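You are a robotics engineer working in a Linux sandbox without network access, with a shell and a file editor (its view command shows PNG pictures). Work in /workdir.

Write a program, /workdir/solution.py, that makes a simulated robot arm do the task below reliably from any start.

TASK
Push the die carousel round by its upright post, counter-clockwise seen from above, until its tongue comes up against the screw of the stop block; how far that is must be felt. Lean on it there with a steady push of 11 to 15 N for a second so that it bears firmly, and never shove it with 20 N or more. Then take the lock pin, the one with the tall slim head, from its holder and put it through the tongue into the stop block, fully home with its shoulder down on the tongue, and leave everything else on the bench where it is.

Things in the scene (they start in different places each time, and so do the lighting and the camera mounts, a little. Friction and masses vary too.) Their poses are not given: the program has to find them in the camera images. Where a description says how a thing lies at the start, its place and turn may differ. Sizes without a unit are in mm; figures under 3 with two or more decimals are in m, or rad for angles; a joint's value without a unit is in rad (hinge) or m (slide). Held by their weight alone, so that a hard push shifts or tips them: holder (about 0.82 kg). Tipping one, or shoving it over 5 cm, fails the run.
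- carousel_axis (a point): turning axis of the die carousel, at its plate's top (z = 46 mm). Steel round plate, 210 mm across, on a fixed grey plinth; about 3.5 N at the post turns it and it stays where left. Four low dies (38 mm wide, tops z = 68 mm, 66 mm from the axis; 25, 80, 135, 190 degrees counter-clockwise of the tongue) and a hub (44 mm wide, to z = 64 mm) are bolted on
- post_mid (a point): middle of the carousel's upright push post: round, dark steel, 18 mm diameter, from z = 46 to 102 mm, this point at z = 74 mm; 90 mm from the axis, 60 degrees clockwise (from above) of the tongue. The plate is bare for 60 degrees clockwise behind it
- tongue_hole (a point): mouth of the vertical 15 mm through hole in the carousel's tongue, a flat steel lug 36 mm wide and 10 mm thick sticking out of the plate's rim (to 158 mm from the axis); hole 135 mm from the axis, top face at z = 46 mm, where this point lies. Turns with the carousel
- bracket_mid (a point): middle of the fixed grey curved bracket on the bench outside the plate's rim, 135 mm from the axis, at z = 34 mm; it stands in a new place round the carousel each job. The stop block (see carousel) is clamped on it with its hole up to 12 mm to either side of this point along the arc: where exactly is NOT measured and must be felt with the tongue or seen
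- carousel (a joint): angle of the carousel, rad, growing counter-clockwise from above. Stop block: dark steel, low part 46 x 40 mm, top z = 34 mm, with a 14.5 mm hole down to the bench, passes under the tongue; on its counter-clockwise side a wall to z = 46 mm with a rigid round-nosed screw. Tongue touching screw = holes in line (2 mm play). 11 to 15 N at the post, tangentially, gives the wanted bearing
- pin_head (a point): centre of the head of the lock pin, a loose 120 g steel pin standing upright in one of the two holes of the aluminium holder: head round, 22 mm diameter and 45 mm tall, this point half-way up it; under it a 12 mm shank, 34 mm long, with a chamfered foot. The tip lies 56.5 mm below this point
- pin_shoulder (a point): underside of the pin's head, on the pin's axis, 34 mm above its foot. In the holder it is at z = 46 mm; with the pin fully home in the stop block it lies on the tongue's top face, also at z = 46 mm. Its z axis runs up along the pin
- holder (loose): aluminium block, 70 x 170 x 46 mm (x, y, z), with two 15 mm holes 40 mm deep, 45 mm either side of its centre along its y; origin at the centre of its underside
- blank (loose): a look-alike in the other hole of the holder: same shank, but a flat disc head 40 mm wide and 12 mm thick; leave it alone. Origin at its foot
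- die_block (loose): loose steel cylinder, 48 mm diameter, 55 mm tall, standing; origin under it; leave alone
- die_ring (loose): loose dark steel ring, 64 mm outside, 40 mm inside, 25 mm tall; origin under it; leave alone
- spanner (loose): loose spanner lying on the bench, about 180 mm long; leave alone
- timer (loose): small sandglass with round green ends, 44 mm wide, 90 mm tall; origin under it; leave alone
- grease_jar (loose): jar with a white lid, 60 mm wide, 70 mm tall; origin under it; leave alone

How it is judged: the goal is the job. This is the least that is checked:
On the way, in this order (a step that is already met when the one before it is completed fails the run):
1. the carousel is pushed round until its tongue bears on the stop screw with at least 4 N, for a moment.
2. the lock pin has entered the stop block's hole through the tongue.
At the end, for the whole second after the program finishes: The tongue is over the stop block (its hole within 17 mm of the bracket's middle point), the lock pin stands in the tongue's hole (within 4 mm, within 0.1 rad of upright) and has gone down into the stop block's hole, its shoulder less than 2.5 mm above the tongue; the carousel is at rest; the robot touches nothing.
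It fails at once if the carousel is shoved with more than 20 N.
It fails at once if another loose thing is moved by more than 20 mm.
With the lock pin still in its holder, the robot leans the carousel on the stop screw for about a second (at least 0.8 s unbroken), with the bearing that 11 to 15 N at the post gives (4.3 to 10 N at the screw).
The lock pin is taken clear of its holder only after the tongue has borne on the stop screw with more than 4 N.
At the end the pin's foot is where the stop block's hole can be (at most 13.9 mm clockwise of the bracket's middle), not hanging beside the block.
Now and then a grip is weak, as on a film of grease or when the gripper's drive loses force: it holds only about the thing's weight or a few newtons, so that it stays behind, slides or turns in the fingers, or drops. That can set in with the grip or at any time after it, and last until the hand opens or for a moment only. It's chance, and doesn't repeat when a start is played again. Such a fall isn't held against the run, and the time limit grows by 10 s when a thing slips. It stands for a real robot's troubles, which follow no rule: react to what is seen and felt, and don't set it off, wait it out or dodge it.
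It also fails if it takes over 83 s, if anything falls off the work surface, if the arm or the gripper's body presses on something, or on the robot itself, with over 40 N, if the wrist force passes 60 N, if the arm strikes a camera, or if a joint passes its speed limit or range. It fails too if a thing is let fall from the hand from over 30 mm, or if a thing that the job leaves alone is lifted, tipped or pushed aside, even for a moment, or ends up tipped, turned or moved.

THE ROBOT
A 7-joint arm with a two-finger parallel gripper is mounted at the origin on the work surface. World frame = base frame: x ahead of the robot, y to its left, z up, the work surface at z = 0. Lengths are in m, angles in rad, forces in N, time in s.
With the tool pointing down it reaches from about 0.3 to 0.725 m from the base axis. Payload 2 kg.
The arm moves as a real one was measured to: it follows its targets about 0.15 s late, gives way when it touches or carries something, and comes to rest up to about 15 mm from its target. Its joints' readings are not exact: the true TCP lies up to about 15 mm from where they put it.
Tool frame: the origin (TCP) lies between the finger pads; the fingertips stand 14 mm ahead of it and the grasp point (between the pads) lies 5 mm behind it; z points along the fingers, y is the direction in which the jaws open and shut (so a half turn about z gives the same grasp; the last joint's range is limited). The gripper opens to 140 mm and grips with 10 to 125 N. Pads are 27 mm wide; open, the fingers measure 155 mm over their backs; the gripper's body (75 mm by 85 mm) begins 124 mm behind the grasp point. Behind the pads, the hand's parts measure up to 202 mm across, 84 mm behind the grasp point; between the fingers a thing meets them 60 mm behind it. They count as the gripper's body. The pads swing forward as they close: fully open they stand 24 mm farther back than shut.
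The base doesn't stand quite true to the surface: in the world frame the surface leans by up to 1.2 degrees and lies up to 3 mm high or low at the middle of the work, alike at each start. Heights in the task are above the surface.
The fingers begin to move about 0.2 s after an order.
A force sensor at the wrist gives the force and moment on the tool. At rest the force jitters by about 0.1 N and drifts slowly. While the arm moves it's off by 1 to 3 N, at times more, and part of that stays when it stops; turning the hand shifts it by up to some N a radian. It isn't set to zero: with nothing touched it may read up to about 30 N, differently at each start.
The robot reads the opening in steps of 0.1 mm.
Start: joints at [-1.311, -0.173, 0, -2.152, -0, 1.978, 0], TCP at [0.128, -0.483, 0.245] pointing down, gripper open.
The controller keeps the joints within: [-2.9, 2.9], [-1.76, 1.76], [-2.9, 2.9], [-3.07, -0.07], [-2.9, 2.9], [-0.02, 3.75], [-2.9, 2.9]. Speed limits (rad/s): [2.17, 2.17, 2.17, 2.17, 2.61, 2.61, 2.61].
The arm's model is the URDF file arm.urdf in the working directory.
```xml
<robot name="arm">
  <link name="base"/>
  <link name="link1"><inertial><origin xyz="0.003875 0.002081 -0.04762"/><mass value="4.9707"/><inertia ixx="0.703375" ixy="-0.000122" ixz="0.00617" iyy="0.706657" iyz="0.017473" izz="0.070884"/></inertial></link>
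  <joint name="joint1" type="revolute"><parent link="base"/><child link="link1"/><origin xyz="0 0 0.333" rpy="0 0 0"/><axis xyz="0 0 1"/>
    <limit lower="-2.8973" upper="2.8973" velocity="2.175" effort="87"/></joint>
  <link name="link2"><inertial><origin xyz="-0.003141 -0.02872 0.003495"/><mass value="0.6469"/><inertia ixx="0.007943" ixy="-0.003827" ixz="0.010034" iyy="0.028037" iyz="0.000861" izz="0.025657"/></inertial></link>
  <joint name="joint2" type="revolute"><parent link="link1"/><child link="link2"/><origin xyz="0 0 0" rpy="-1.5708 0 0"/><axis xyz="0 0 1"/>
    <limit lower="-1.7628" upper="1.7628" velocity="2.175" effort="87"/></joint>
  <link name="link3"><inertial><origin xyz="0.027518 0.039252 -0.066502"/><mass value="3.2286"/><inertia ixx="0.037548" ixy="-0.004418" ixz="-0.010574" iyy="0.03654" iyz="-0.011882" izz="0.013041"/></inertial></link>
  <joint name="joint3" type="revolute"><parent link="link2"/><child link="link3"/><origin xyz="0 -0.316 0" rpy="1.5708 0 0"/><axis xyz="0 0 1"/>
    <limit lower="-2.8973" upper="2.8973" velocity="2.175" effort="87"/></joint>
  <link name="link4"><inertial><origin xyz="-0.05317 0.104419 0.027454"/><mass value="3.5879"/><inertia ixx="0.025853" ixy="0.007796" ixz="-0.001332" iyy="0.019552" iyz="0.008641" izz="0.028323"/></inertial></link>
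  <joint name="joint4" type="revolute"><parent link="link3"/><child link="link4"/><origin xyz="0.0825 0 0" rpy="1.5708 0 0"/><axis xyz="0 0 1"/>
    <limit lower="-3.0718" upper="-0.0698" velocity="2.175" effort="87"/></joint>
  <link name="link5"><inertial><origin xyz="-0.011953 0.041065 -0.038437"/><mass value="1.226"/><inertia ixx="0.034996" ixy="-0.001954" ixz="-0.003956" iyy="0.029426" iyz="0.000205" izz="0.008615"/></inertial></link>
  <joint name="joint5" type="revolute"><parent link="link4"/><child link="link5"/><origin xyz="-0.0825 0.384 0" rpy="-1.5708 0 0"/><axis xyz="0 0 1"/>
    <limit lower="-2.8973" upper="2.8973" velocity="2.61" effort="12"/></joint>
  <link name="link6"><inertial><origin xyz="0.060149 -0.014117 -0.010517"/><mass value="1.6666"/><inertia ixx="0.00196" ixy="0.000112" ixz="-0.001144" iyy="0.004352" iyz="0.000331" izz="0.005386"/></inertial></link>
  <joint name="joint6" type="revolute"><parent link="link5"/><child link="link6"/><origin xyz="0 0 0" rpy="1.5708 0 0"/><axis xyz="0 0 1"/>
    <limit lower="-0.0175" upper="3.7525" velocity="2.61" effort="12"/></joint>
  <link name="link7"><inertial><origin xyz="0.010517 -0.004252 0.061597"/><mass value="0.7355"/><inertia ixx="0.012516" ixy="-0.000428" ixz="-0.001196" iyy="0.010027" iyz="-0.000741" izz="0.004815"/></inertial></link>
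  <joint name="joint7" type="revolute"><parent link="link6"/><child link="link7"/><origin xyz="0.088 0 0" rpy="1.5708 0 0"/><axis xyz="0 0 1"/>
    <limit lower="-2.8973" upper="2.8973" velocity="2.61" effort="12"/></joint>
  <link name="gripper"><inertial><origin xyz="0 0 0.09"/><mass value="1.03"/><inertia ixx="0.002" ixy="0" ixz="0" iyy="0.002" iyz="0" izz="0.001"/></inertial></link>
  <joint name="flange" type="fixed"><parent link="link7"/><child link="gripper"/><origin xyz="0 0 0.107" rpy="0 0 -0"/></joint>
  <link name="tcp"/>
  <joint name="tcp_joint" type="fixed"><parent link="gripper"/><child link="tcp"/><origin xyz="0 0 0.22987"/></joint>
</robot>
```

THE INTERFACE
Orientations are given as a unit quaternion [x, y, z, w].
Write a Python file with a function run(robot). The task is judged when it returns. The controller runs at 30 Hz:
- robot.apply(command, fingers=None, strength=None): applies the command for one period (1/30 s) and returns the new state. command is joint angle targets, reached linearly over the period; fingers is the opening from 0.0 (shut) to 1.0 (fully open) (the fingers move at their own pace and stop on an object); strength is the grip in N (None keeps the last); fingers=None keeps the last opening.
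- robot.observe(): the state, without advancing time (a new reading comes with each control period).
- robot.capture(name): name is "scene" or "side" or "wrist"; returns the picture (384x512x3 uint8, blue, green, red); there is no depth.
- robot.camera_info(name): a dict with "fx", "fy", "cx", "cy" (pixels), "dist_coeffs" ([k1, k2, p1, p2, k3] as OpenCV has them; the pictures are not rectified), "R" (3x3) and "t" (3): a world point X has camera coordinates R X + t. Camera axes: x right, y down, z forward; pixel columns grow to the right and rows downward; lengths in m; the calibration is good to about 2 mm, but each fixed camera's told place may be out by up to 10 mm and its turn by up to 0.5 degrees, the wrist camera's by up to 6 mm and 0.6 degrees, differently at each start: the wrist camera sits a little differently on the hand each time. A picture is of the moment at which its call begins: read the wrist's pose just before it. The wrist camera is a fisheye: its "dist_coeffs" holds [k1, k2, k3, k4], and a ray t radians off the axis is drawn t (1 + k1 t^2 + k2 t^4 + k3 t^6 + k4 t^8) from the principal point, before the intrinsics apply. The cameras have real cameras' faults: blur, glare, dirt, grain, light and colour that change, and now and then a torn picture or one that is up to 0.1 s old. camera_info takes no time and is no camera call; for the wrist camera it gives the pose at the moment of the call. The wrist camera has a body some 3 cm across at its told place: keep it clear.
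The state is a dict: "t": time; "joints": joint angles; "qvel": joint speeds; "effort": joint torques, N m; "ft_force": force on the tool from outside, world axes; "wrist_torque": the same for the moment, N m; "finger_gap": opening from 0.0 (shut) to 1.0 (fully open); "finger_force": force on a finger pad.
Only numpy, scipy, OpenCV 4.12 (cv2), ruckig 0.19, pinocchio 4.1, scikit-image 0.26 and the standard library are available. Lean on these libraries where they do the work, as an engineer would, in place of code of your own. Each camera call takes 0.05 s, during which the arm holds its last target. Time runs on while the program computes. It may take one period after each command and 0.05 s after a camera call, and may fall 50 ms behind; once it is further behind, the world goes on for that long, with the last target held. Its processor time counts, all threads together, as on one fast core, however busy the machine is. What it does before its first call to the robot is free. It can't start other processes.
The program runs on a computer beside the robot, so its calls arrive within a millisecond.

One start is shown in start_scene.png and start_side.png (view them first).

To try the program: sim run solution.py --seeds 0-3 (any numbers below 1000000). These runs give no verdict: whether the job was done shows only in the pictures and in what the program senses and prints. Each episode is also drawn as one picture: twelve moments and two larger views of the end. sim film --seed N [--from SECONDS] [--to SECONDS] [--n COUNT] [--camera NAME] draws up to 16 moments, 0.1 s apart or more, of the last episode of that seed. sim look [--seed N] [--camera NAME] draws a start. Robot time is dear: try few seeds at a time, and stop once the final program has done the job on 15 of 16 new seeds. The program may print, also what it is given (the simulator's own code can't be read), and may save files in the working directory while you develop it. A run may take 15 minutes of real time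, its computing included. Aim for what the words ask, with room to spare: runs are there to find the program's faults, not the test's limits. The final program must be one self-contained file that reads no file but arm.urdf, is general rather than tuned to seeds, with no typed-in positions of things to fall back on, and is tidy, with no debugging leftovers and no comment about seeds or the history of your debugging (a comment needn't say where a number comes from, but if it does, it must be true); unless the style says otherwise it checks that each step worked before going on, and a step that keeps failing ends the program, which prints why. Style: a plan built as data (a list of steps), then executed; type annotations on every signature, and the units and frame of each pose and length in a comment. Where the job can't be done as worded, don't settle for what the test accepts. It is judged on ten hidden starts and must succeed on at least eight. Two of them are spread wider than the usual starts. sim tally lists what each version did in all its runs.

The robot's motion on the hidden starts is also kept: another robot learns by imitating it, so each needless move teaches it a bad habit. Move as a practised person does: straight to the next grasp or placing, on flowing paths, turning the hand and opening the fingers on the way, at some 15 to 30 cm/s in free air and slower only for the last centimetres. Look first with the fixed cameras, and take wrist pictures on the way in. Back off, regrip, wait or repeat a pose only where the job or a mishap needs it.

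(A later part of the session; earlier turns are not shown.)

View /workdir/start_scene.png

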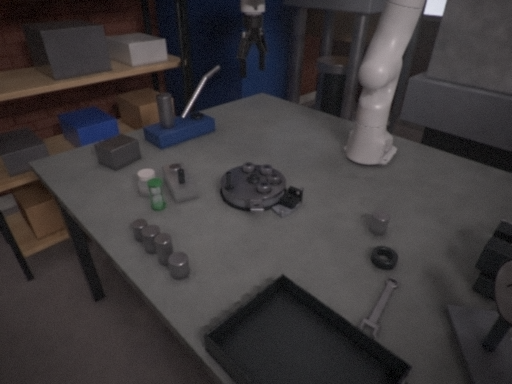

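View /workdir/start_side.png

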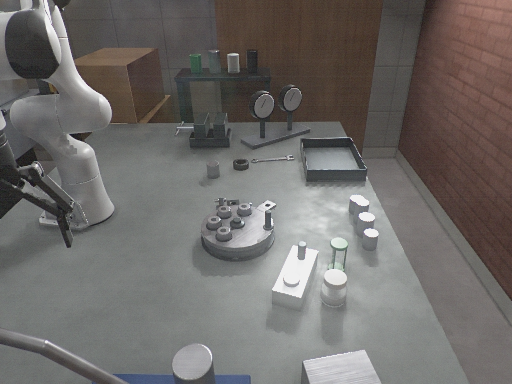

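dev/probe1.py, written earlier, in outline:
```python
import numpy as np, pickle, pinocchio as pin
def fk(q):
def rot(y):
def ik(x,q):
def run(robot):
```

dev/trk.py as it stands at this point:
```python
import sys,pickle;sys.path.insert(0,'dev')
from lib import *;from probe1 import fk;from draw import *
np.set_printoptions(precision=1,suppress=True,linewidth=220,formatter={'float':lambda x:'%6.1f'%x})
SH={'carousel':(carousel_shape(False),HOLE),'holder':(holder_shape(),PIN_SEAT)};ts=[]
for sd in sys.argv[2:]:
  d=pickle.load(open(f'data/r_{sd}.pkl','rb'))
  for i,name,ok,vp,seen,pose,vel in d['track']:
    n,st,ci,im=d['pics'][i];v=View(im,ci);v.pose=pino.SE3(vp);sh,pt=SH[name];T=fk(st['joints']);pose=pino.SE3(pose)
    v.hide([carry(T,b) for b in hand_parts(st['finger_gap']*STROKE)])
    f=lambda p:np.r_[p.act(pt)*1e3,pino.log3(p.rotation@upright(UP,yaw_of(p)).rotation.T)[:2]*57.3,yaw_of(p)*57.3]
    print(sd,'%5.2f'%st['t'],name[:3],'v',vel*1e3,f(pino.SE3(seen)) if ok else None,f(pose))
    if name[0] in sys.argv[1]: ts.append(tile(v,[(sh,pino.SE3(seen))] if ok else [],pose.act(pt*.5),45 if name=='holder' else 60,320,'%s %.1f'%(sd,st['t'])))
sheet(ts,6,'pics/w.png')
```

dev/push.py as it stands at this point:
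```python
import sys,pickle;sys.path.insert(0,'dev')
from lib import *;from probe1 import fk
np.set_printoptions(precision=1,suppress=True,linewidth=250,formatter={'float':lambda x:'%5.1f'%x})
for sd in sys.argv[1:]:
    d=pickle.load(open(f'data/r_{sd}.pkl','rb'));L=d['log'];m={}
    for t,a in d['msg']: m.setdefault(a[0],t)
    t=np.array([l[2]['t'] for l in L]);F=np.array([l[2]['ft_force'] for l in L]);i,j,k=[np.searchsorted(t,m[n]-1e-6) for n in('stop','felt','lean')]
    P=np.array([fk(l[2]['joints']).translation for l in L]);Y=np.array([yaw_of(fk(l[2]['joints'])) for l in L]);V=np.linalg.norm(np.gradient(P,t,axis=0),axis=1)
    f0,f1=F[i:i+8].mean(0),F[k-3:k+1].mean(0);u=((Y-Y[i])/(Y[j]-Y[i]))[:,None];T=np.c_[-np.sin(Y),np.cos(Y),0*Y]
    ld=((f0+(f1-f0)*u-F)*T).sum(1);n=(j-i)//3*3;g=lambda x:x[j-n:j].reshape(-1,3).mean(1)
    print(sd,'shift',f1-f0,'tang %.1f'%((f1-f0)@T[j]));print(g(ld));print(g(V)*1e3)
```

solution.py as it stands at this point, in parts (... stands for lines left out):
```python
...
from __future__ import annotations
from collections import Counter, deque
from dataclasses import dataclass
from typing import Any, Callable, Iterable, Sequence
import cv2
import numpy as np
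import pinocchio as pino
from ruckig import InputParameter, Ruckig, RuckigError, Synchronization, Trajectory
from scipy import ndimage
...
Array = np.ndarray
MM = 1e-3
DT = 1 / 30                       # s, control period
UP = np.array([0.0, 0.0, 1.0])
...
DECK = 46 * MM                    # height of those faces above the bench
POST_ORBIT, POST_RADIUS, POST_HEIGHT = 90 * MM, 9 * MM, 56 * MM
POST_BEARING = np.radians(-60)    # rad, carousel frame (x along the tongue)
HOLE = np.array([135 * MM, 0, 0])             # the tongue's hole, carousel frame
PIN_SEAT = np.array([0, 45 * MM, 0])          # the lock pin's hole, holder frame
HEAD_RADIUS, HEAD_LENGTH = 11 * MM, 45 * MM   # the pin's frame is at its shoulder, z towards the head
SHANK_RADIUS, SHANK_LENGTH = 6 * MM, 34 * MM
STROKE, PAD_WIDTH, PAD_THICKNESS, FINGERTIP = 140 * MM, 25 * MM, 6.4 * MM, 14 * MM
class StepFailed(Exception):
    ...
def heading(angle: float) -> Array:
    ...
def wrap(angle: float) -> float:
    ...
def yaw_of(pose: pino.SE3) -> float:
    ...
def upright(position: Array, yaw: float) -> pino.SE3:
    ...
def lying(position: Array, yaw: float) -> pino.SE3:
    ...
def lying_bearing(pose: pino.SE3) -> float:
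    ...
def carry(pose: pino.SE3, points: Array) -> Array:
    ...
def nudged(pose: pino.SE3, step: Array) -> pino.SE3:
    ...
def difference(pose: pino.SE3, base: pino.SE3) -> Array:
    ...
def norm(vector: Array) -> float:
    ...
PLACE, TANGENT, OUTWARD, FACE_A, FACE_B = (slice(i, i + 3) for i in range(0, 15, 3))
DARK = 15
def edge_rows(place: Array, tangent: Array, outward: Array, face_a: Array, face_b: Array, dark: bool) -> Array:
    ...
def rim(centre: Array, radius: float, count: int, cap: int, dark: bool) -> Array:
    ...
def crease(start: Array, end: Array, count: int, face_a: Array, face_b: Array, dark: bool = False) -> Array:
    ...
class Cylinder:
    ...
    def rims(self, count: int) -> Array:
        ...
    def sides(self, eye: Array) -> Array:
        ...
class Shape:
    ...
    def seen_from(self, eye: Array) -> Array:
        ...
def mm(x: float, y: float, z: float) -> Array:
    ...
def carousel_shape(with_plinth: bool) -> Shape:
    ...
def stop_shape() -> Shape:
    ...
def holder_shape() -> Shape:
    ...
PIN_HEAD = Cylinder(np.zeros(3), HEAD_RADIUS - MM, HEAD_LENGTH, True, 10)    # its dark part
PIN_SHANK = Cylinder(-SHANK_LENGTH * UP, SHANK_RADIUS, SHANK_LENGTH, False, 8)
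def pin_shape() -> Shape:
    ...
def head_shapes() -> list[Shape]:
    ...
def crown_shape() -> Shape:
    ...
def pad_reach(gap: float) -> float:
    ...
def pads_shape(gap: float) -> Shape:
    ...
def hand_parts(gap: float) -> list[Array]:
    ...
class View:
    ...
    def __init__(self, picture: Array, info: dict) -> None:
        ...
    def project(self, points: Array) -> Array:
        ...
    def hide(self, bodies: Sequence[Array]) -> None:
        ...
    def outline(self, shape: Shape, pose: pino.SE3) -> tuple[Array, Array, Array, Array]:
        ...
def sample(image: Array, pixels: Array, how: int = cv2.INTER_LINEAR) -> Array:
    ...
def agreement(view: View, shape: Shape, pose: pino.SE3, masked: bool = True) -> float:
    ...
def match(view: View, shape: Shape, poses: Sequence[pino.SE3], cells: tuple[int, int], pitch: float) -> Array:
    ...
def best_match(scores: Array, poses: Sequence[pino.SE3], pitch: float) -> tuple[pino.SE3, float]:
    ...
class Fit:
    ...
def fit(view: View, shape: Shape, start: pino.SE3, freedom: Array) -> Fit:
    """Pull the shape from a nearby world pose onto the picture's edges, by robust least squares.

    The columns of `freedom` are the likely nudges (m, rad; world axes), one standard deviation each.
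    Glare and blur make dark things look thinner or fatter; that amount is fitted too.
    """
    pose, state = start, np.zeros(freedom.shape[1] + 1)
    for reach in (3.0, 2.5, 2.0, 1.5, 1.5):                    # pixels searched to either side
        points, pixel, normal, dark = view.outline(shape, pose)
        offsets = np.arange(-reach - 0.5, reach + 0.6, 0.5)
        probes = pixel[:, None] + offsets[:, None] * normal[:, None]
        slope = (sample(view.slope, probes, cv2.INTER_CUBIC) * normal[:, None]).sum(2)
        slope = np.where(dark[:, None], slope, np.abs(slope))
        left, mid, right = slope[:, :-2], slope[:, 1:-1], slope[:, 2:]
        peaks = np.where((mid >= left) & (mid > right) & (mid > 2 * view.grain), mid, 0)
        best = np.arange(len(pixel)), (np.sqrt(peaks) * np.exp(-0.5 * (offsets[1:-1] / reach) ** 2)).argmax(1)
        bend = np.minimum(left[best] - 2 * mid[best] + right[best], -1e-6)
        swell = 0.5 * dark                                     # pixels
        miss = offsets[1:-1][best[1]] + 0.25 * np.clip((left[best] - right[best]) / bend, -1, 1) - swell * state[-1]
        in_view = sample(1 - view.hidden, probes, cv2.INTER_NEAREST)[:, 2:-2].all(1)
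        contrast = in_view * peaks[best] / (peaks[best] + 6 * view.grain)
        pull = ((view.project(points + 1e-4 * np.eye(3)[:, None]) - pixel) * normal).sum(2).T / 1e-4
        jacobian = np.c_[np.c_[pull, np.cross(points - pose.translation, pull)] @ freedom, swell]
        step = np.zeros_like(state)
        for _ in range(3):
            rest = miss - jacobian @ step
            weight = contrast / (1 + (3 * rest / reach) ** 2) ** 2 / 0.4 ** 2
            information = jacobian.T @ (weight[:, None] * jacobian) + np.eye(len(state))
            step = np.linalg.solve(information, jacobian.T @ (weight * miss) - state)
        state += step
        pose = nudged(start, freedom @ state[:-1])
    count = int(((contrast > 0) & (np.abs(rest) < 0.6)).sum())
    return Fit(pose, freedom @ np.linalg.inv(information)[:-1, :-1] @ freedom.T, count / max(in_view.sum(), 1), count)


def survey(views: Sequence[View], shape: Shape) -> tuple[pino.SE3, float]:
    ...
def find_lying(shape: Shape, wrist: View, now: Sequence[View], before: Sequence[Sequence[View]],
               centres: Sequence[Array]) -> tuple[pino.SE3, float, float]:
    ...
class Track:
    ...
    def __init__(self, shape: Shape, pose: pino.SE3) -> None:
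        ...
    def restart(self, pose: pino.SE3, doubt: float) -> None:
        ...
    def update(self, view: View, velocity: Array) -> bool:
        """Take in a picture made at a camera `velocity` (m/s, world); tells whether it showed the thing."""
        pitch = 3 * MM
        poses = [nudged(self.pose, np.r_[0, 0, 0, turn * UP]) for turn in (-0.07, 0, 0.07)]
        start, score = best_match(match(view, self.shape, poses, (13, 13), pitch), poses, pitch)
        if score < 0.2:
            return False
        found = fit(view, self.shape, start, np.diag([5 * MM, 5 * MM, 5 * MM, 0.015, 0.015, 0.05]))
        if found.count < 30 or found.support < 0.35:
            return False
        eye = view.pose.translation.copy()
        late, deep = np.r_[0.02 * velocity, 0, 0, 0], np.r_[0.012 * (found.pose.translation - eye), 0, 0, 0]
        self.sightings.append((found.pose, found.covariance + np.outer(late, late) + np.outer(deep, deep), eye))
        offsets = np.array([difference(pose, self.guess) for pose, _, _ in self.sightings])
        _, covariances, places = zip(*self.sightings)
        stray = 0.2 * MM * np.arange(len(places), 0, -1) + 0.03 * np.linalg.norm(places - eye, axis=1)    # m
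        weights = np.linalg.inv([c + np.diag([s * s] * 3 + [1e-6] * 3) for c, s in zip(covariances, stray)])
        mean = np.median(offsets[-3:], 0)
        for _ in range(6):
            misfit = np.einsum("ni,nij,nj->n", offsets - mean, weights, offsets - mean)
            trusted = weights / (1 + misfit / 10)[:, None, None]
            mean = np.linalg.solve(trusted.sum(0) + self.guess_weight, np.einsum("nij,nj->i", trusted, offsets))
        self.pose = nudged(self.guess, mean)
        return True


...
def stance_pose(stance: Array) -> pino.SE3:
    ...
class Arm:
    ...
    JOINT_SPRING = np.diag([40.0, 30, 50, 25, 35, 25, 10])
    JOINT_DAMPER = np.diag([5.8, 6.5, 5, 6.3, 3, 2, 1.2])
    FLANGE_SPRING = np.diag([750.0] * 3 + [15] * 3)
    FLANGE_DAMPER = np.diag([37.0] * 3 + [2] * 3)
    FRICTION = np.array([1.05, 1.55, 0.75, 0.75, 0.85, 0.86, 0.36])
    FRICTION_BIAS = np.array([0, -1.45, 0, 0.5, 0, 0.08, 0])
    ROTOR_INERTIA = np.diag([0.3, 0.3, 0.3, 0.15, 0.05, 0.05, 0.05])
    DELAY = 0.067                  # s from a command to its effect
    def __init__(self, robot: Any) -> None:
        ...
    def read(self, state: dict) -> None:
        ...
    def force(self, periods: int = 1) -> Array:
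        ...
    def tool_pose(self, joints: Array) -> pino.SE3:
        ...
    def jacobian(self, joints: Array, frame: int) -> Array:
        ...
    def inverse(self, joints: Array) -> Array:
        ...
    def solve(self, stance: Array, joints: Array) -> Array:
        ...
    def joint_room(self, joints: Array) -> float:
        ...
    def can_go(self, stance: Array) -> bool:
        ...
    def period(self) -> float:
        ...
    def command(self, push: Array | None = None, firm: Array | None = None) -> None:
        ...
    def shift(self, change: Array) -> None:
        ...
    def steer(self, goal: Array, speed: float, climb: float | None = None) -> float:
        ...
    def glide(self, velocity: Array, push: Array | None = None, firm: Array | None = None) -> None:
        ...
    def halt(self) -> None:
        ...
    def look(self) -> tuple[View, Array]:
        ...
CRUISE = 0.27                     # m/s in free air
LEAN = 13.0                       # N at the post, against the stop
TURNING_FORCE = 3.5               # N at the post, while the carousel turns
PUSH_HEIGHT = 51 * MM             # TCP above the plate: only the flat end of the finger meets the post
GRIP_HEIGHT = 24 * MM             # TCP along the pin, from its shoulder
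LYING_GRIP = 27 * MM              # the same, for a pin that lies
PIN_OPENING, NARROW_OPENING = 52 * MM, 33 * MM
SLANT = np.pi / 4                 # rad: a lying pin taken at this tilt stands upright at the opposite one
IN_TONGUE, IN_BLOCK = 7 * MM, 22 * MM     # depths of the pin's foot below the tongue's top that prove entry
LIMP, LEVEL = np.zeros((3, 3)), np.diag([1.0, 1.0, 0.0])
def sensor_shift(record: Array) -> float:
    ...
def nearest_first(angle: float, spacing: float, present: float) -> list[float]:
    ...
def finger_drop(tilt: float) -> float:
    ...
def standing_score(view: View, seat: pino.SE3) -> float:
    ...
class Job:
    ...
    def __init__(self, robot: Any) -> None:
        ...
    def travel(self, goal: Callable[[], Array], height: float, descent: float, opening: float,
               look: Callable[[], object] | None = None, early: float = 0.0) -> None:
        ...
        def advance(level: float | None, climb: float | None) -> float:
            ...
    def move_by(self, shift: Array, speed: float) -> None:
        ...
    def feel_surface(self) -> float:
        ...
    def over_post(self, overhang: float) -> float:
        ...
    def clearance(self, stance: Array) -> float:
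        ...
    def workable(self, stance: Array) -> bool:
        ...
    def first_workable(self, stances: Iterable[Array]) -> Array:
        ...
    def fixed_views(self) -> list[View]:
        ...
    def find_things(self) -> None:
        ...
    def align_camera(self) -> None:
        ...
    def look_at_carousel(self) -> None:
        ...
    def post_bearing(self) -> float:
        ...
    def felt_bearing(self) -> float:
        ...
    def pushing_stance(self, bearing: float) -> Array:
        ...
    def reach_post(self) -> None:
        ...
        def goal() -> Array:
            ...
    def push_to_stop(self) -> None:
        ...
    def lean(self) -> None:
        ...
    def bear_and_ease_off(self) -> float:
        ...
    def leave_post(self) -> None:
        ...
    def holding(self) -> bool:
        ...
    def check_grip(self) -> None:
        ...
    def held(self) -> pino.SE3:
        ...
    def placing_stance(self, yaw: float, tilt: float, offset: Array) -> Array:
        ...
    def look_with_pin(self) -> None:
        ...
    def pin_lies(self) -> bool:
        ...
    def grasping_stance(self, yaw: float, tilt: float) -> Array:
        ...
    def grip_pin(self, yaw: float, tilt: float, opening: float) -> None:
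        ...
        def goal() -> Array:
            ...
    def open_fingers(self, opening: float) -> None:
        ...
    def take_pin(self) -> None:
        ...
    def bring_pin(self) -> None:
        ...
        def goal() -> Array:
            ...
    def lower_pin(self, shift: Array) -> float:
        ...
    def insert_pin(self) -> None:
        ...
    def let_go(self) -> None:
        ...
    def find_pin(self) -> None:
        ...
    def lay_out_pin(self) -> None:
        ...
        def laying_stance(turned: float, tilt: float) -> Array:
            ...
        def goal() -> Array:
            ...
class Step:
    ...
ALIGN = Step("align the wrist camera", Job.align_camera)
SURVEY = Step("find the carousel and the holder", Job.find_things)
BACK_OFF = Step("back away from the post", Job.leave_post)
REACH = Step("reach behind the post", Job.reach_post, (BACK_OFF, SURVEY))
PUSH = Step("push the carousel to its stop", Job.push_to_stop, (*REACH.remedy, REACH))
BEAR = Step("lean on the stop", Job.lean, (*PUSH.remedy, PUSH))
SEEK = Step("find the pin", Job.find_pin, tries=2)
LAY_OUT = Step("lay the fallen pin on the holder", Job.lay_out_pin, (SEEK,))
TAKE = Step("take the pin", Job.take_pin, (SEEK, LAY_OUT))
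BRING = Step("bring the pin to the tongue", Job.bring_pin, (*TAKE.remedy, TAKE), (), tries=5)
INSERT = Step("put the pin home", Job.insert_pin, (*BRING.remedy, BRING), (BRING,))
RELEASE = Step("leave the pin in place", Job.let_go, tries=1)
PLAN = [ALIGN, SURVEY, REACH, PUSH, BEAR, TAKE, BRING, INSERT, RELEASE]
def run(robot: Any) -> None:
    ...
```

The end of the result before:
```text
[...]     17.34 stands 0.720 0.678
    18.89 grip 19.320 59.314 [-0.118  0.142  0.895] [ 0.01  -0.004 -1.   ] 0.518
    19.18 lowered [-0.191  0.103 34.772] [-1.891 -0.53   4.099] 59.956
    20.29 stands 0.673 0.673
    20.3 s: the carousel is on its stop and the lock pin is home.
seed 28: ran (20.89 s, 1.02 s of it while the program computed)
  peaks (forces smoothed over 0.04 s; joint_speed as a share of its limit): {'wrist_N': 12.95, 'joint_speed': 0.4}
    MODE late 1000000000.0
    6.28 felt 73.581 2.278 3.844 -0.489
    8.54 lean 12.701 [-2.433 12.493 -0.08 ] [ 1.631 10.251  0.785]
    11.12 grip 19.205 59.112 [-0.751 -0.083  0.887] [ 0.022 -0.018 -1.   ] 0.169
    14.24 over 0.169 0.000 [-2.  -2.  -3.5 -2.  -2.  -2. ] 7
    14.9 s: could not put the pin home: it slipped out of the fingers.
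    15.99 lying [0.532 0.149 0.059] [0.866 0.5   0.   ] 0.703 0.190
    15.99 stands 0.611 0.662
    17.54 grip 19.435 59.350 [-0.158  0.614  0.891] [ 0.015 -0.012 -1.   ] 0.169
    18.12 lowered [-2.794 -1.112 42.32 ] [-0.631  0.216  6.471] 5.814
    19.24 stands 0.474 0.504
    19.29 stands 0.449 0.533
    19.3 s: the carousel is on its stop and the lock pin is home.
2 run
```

```bash
cd /workdir; cat > dev/replay.py <<'E'
import sys,pickle;sys.path.insert(0,'dev')
from probe1 import fk
import numpy as np
np.set_printoptions(precision=1,suppress=True,linewidth=250,formatter={'float':lambda x:'%5.1f'%x})
src=open('dev/lib.py').read()
def variant(reps,seeds,verbose=False):
    s=src
    for a,b in reps: assert a in s,a; s=s.replace(a,b)
    import types;m=types.ModuleType('v');sys.modules['v']=m;exec(s,m.__dict__);R=[]
    for sd in seeds:
        d=pickle.load(open(f'data/r_{sd}.pkl','rb'));sv=[a for t,a in d['msg'] if a[0]=='survey'][0];L=d['log'];tl=np.array([l[2]['t'] for l in L])
        th=[t for t,a in d['msg'] if a[0] in('home','lowered')][0];tg=[t for t,a in d['msg'] if a[0]=='grip' and t<th][-1];tlean=[t for t,a in d['msg'] if a[0]=='lean'][0]
        C=m.Track(m.carousel_shape(False),m.upright(sv[1],sv[2]));H=m.Track(m.holder_shape(),m.upright(sv[4],sv[5]));turned=False
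        for i,name,ok,vp,seen,pose,vel in d['track']:
            n,st,ci,im=d['pics'][i]
            if st['t']>th: break
            if st['t']>tlean and not turned:
                turned=True;C.restart(C.pose*m.upright(np.zeros(3),np.radians([a[1] for t,a in d['msg'] if a[0]=='felt'][0])),.008)
            v=m.View(im,ci);v.pose=m.pino.SE3(vp);T=fk(st['joints']);v.hide([m.carry(T,b) for b in m.hand_parts(st['finger_gap']*m.STROKE)])
            if st['t']>tg: v.hide([m.carry(T*m.pino.SE3(np.diag([1.,-1,-1]),m.mm(0,0,24)),p.rims(8)[:,:3]) for p in(m.PIN_HEAD,m.PIN_SHANK)])
            (C if name=='carousel' else H).update(v,vel)
        Tg,Th=[fk(L[np.searchsorted(tl,t-1e-6)][2]['joints']) for t in(tg,th)]
        a,b=Tg.actInv(H.pose.act(m.PIN_SEAT)),Th.actInv(C.pose.act(m.HOLE));R.append(np.r_[(a*(1,0,1)-b),a[1],H.pose.act(m.PIN_SEAT)[2],C.pose.act(m.HOLE)[2]]*1e3)
    R=np.array(R);print(reps);print(R.T if verbose else R.T[[0,2]],R[:,:3].mean(0),R[:,:3].std(0))
E
cat > dev/v1.py <<'E'
from replay import *
S=[1,2,3,4,5,6,7,22,23,24,25,26]
two=[("np.zeros(freedom.shape[1] + 1)","np.zeros(freedom.shape[1] + 2)"),("        slope = np.where(dark[:, None]","        sg = np.sign(slope[:,1:-1])\n        slope = np.where(dark[:, None]"),("swell = 0.5 * dark ","swell = np.c_[0.5 * dark, 0.8*~dark*sg[best]] "),("swell * state[-1]","swell @ state[-2:]"),("state[:-1]","state[:-2]"),("[:-1, :-1]","[:-2, :-2]")]
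one=[two[1],("swell = 0.5 * dark ","swell = 0.6*sg[best] ")]
dp=[("0.012 * (found","0.04 * (found")]
variant([],S,True);variant(one,S);variant(two,S);variant(dp,S);variant(two+dp,S,True);variant(one+dp,S)
E
OMP_NUM_THREADS=1 python3 dev/v1.py | cut -c1-170
```

```text
Traceback (most recent call last):
  File "/workdir/dev/v1.py", line 6, in <module>
    variant([],S,True);variant(one,S);variant(two,S);variant(dp,S);variant(two+dp,S,True);variant(one+dp,S)
    ~~~~~~~^^^^^^^^^^^
  File "/workdir/dev/replay.py", line 12, in variant
    th=[t for t,a in d['msg'] if a[0] in('home','lowered')][0];tg=[t for t,a in d['msg'] if a[0]=='grip' and t<th][-1];tlean=[t for t,a in d['msg'] if a[0]=='lean'][0]
       ~~~~~~~~~~~~~~~~~~~~~~~~~~~~~~~~~~~~~~~~~~~~~~~~~~~~^^^
IndexError: list index out of range
```

```bash
cd /workdir; sed -i 's/S=\[1,/S=[/' dev/v1.py; OMP_NUM_THREADS=1 python3 dev/v1.py | cut -c1-170; python3 dev/trk.py h 23 24 | grep hol
```

View /workdir/pics/w.png

```text
[]
[[ -0.2   0.6  -0.6   0.3   0.1   1.1  -0.0  -1.7  -2.5   3.5  -0.8]
 [ -0.6  -1.2  -0.9  -0.7  -0.8  -0.2  -0.4  -0.8  -1.2  -2.2  -1.9]
 [ -0.9  -0.8  -4.2  -1.2  -3.1   0.1  -1.1  -9.2  -8.2  -3.8  -0.2]
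 [  0.3   0.7   0.7   0.5   0.3  -0.1  -0.8   0.3  -0.3  -0.4  -0.4]
 [ 46.2  48.1  49.4  47.1  50.2  49.7  49.7  56.1  56.4  44.4  47.2]
 [ 44.5  45.1  44.6  45.8  45.5  47.9  46.4  44.3  46.6  44.2  45.9]] [ -0.0  -1.0  -3.0] [  1.5   0.6   3.0]
[('        slope = np.where(dark[:, None]', '        sg = np.sign(slope[:,1:-1])\n        slope = np.where(dark[:, None]'), ('swell = 0.5 * dark ', 'swell = 0.6*sg[best] 
[[  0.9   2.5   0.6   1.3   1.2   2.1   2.3   2.9  -0.3   1.2  -1.2]
 [  4.4   7.8   3.2   2.6   2.8   6.1   8.0   4.7  -0.1  -0.1   4.8]] [  1.2  -0.2   4.0] [  1.2   0.7   2.6]
[('np.zeros(freedom.shape[1] + 1)', 'np.zeros(freedom.shape[1] + 2)'), ('        slope = np.where(dark[:, None]', '        sg = np.sign(slope[:,1:-1])\n        slope = np
[[ -1.9  -1.9  -0.3  -0.6  -0.2  -0.4  -1.5  -2.0  -2.0   0.4  -1.7]
 [ -6.5  -6.7  -5.6  -6.0  -3.7  -2.2  -5.4 -10.0  -4.8 -13.1  -2.7]] [ -1.1  -0.8  -6.1] [  0.8   0.7   3.0]
[('0.012 * (found', '0.04 * (found')]
[[ -0.5   0.7  -0.4   0.4   0.4   1.7   0.3  -0.4  -1.4   3.3  -0.7]
 [ -1.9  -0.8  -3.8  -1.2  -2.2   0.5  -0.7  -6.0  -6.1  -6.1  -1.0]] [  0.3  -1.5  -2.7] [  1.2   0.7   2.3]
[('np.zeros(freedom.shape[1] + 1)', 'np.zeros(freedom.shape[1] + 2)'), ('        slope = np.where(dark[:, None]', '        sg = np.sign(slope[:,1:-1])\n        slope = np
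[[ -0.6  -0.6   0.2  -0.1   0.1   1.0  -0.2  -0.5  -1.2   0.8  -1.4]
 [ -0.8  -1.5  -1.2  -1.3  -1.3  -0.3  -0.7  -1.3  -2.7  -2.6  -2.2]
 [ -3.2  -3.5  -4.3  -3.8  -2.0  -0.6  -2.3  -6.1  -3.3 -10.1  -2.3]
 [  0.7  -0.1   0.1   0.4   1.2  -0.5  -0.9   0.1   1.1  -0.7  -0.4]
 [ 48.1  50.5  49.1  48.5  48.3  49.9  50.4  52.7  50.0  50.2  48.4]
 [ 44.2  44.8  44.1  44.7  44.8  47.5  45.8  44.0  45.2  43.7  45.0]] [ -0.2  -1.4  -3.8] [  0.7   0.7   2.4]
[('        slope = np.where(dark[:, None]', '        sg = np.sign(slope[:,1:-1])\n        slope = np.where(dark[:, None]'), ('swell = 0.5 * dark ', 'swell = 0.6*sg[best] 
[[ -0.2   1.3   0.2   0.6   1.0   2.1   1.3   2.1  -0.1   1.1  -1.5]
 [  0.6   3.6   0.1   0.1   0.7   3.9   4.2   1.8  -0.5  -3.6   1.7]] [  0.7  -1.1   1.2] [  1.0   0.8   2.2]
23  9.94 hol v [-102.9 -248.6    2.8] [ 466.9 -498.6   53.2   -1.5    0.4  171.3] [ 467.6 -498.0   51.3   -1.1    0.3  171.3]
23 10.19 hol v [-124.8 -350.2    2.1] [ 465.8 -497.2   55.7   -2.1    0.2  171.5] [ 466.4 -497.2   52.7   -1.5    0.3  171.4]
23 10.44 hol v [ -87.7 -245.6   -2.9] [ 464.5 -497.6   55.0   -1.7    0.1  171.4] [ 465.1 -497.1   53.1   -1.6    0.2  171.4]
23 10.69 hol v [-126.0 -277.0    9.9] [ 462.3 -497.5   58.1   -1.4    0.3  171.2] [ 463.9 -496.2   54.2   -1.5    0.2  171.4]
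23 10.94 hol v [ -63.8 -107.0  -28.0] [ 460.7 -498.7   57.4   -1.1    0.8  171.7] [ 462.1 -497.4   54.7   -1.4    0.3  171.4]
23 11.19 hol v [ -19.3  -15.2 -123.9] [ 460.4 -498.5   56.4   -0.7    0.7  171.7] [ 461.1 -498.3   55.0   -1.3    0.4  171.4]
23 11.44 hol v [  -8.6   -0.9 -117.0] [ 460.9 -497.9   55.9   -0.3    0.4  172.0] [ 461.0 -498.0   55.0   -1.1    0.4  171.5]
23 13.26 hol v [   4.6   -2.5    6.9] [ 459.4 -499.0   58.7   -0.9    0.8  171.6] [ 460.3 -498.7   55.4   -1.1    0.5  171.5]
23 13.65 hol v [  -0.4    0.5   -1.7] [ 459.4 -499.2   58.4   -0.9    0.9  171.6] [ 460.1 -498.8   55.8   -1.1    0.5  171.5]
23 13.90 hol v [  -7.5   -1.0 -156.6] [ 459.4 -499.0   57.9   -1.0    0.6  171.6] [ 460.0 -498.8   56.2   -1.0    0.5  171.5]
23 14.15 hol v [   5.0   -0.2 -108.7] [ 459.6 -498.4   58.1   -0.6    0.7  171.6] [ 460.0 -498.4   56.4   -1.0    0.6  171.5]
23 14.40 hol v [  -8.4    3.9 -133.6] [ 460.3 -498.1   56.4   -0.5    0.6  171.9] [ 460.2 -498.2   56.3   -0.9    0.6  171.5]
24  9.73 hol v [ -54.8 -258.7    2.6] [ 535.0 -348.3   47.3    1.1    0.5   17.1] [ 535.4 -345.9   47.5    0.9    0.4   17.1]
24  9.98 hol v [-105.5 -380.1    1.5] [ 533.2 -341.3   54.6    1.2    0.5   16.7] [ 534.2 -343.3   50.3    1.0    0.5   16.9]
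24 10.23 hol v [ -58.6 -236.0   -2.9] [ 531.4 -340.9   57.1   -0.8    0.5   16.4] [ 533.2 -342.8   51.2    0.7    0.5   16.9]
24 10.48 hol v [ -76.0 -292.3    4.1] [ 529.3 -340.9   58.9   -0.4    0.4   16.5] [ 530.7 -341.0   54.4    0.0    0.5   16.7]
24 10.73 hol v [ -33.8 -105.1  -19.7] [ 527.3 -342.6   58.9   -0.3    0.3   16.8] [ 528.6 -342.5   55.4   -0.1    0.5   16.7]
24 10.98 hol v [ -29.3  -14.0 -123.9] [ 527.0 -342.3   58.2   -0.1    0.7   17.0] [ 528.1 -342.6   56.1   -0.2    0.5   16.8]
24 11.23 hol v [  -4.6    9.1 -122.4] [ 528.5 -342.0   54.8   -0.6    0.7   16.8] [ 528.4 -341.9   55.7   -0.3    0.5   16.8]
24 13.05 hol v [   0.3    0.7    0.5] [ 525.9 -344.0   60.4   -0.1    0.7   16.5] [ 527.0 -344.4   56.1   -0.2    0.5   16.7]
24 13.43 hol v [  -1.3   -0.1   -2.8] [ 525.9 -344.1   59.9   -0.1    0.5   16.7] [ 526.7 -344.4   56.7   -0.2    0.5   16.7]
24 13.68 hol v [  -2.3   -7.5 -141.0] [ 526.1 -343.6   59.7   -0.0    0.3   16.5] [ 526.7 -344.0   57.1   -0.2    0.5   16.7]
24 13.93 hol v [   3.1    2.3 -114.7] [ 526.9 -343.3   57.9    0.0    0.4   16.6] [ 527.1 -343.4   57.0   -0.2    0.5   16.7]
24 14.18 hol v [  -5.6    4.5 -128.6] [ 527.4 -342.6   56.8   -0.0    0.6   16.9] [ 527.5 -342.7   56.8   -0.2    0.5   16.7]
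```

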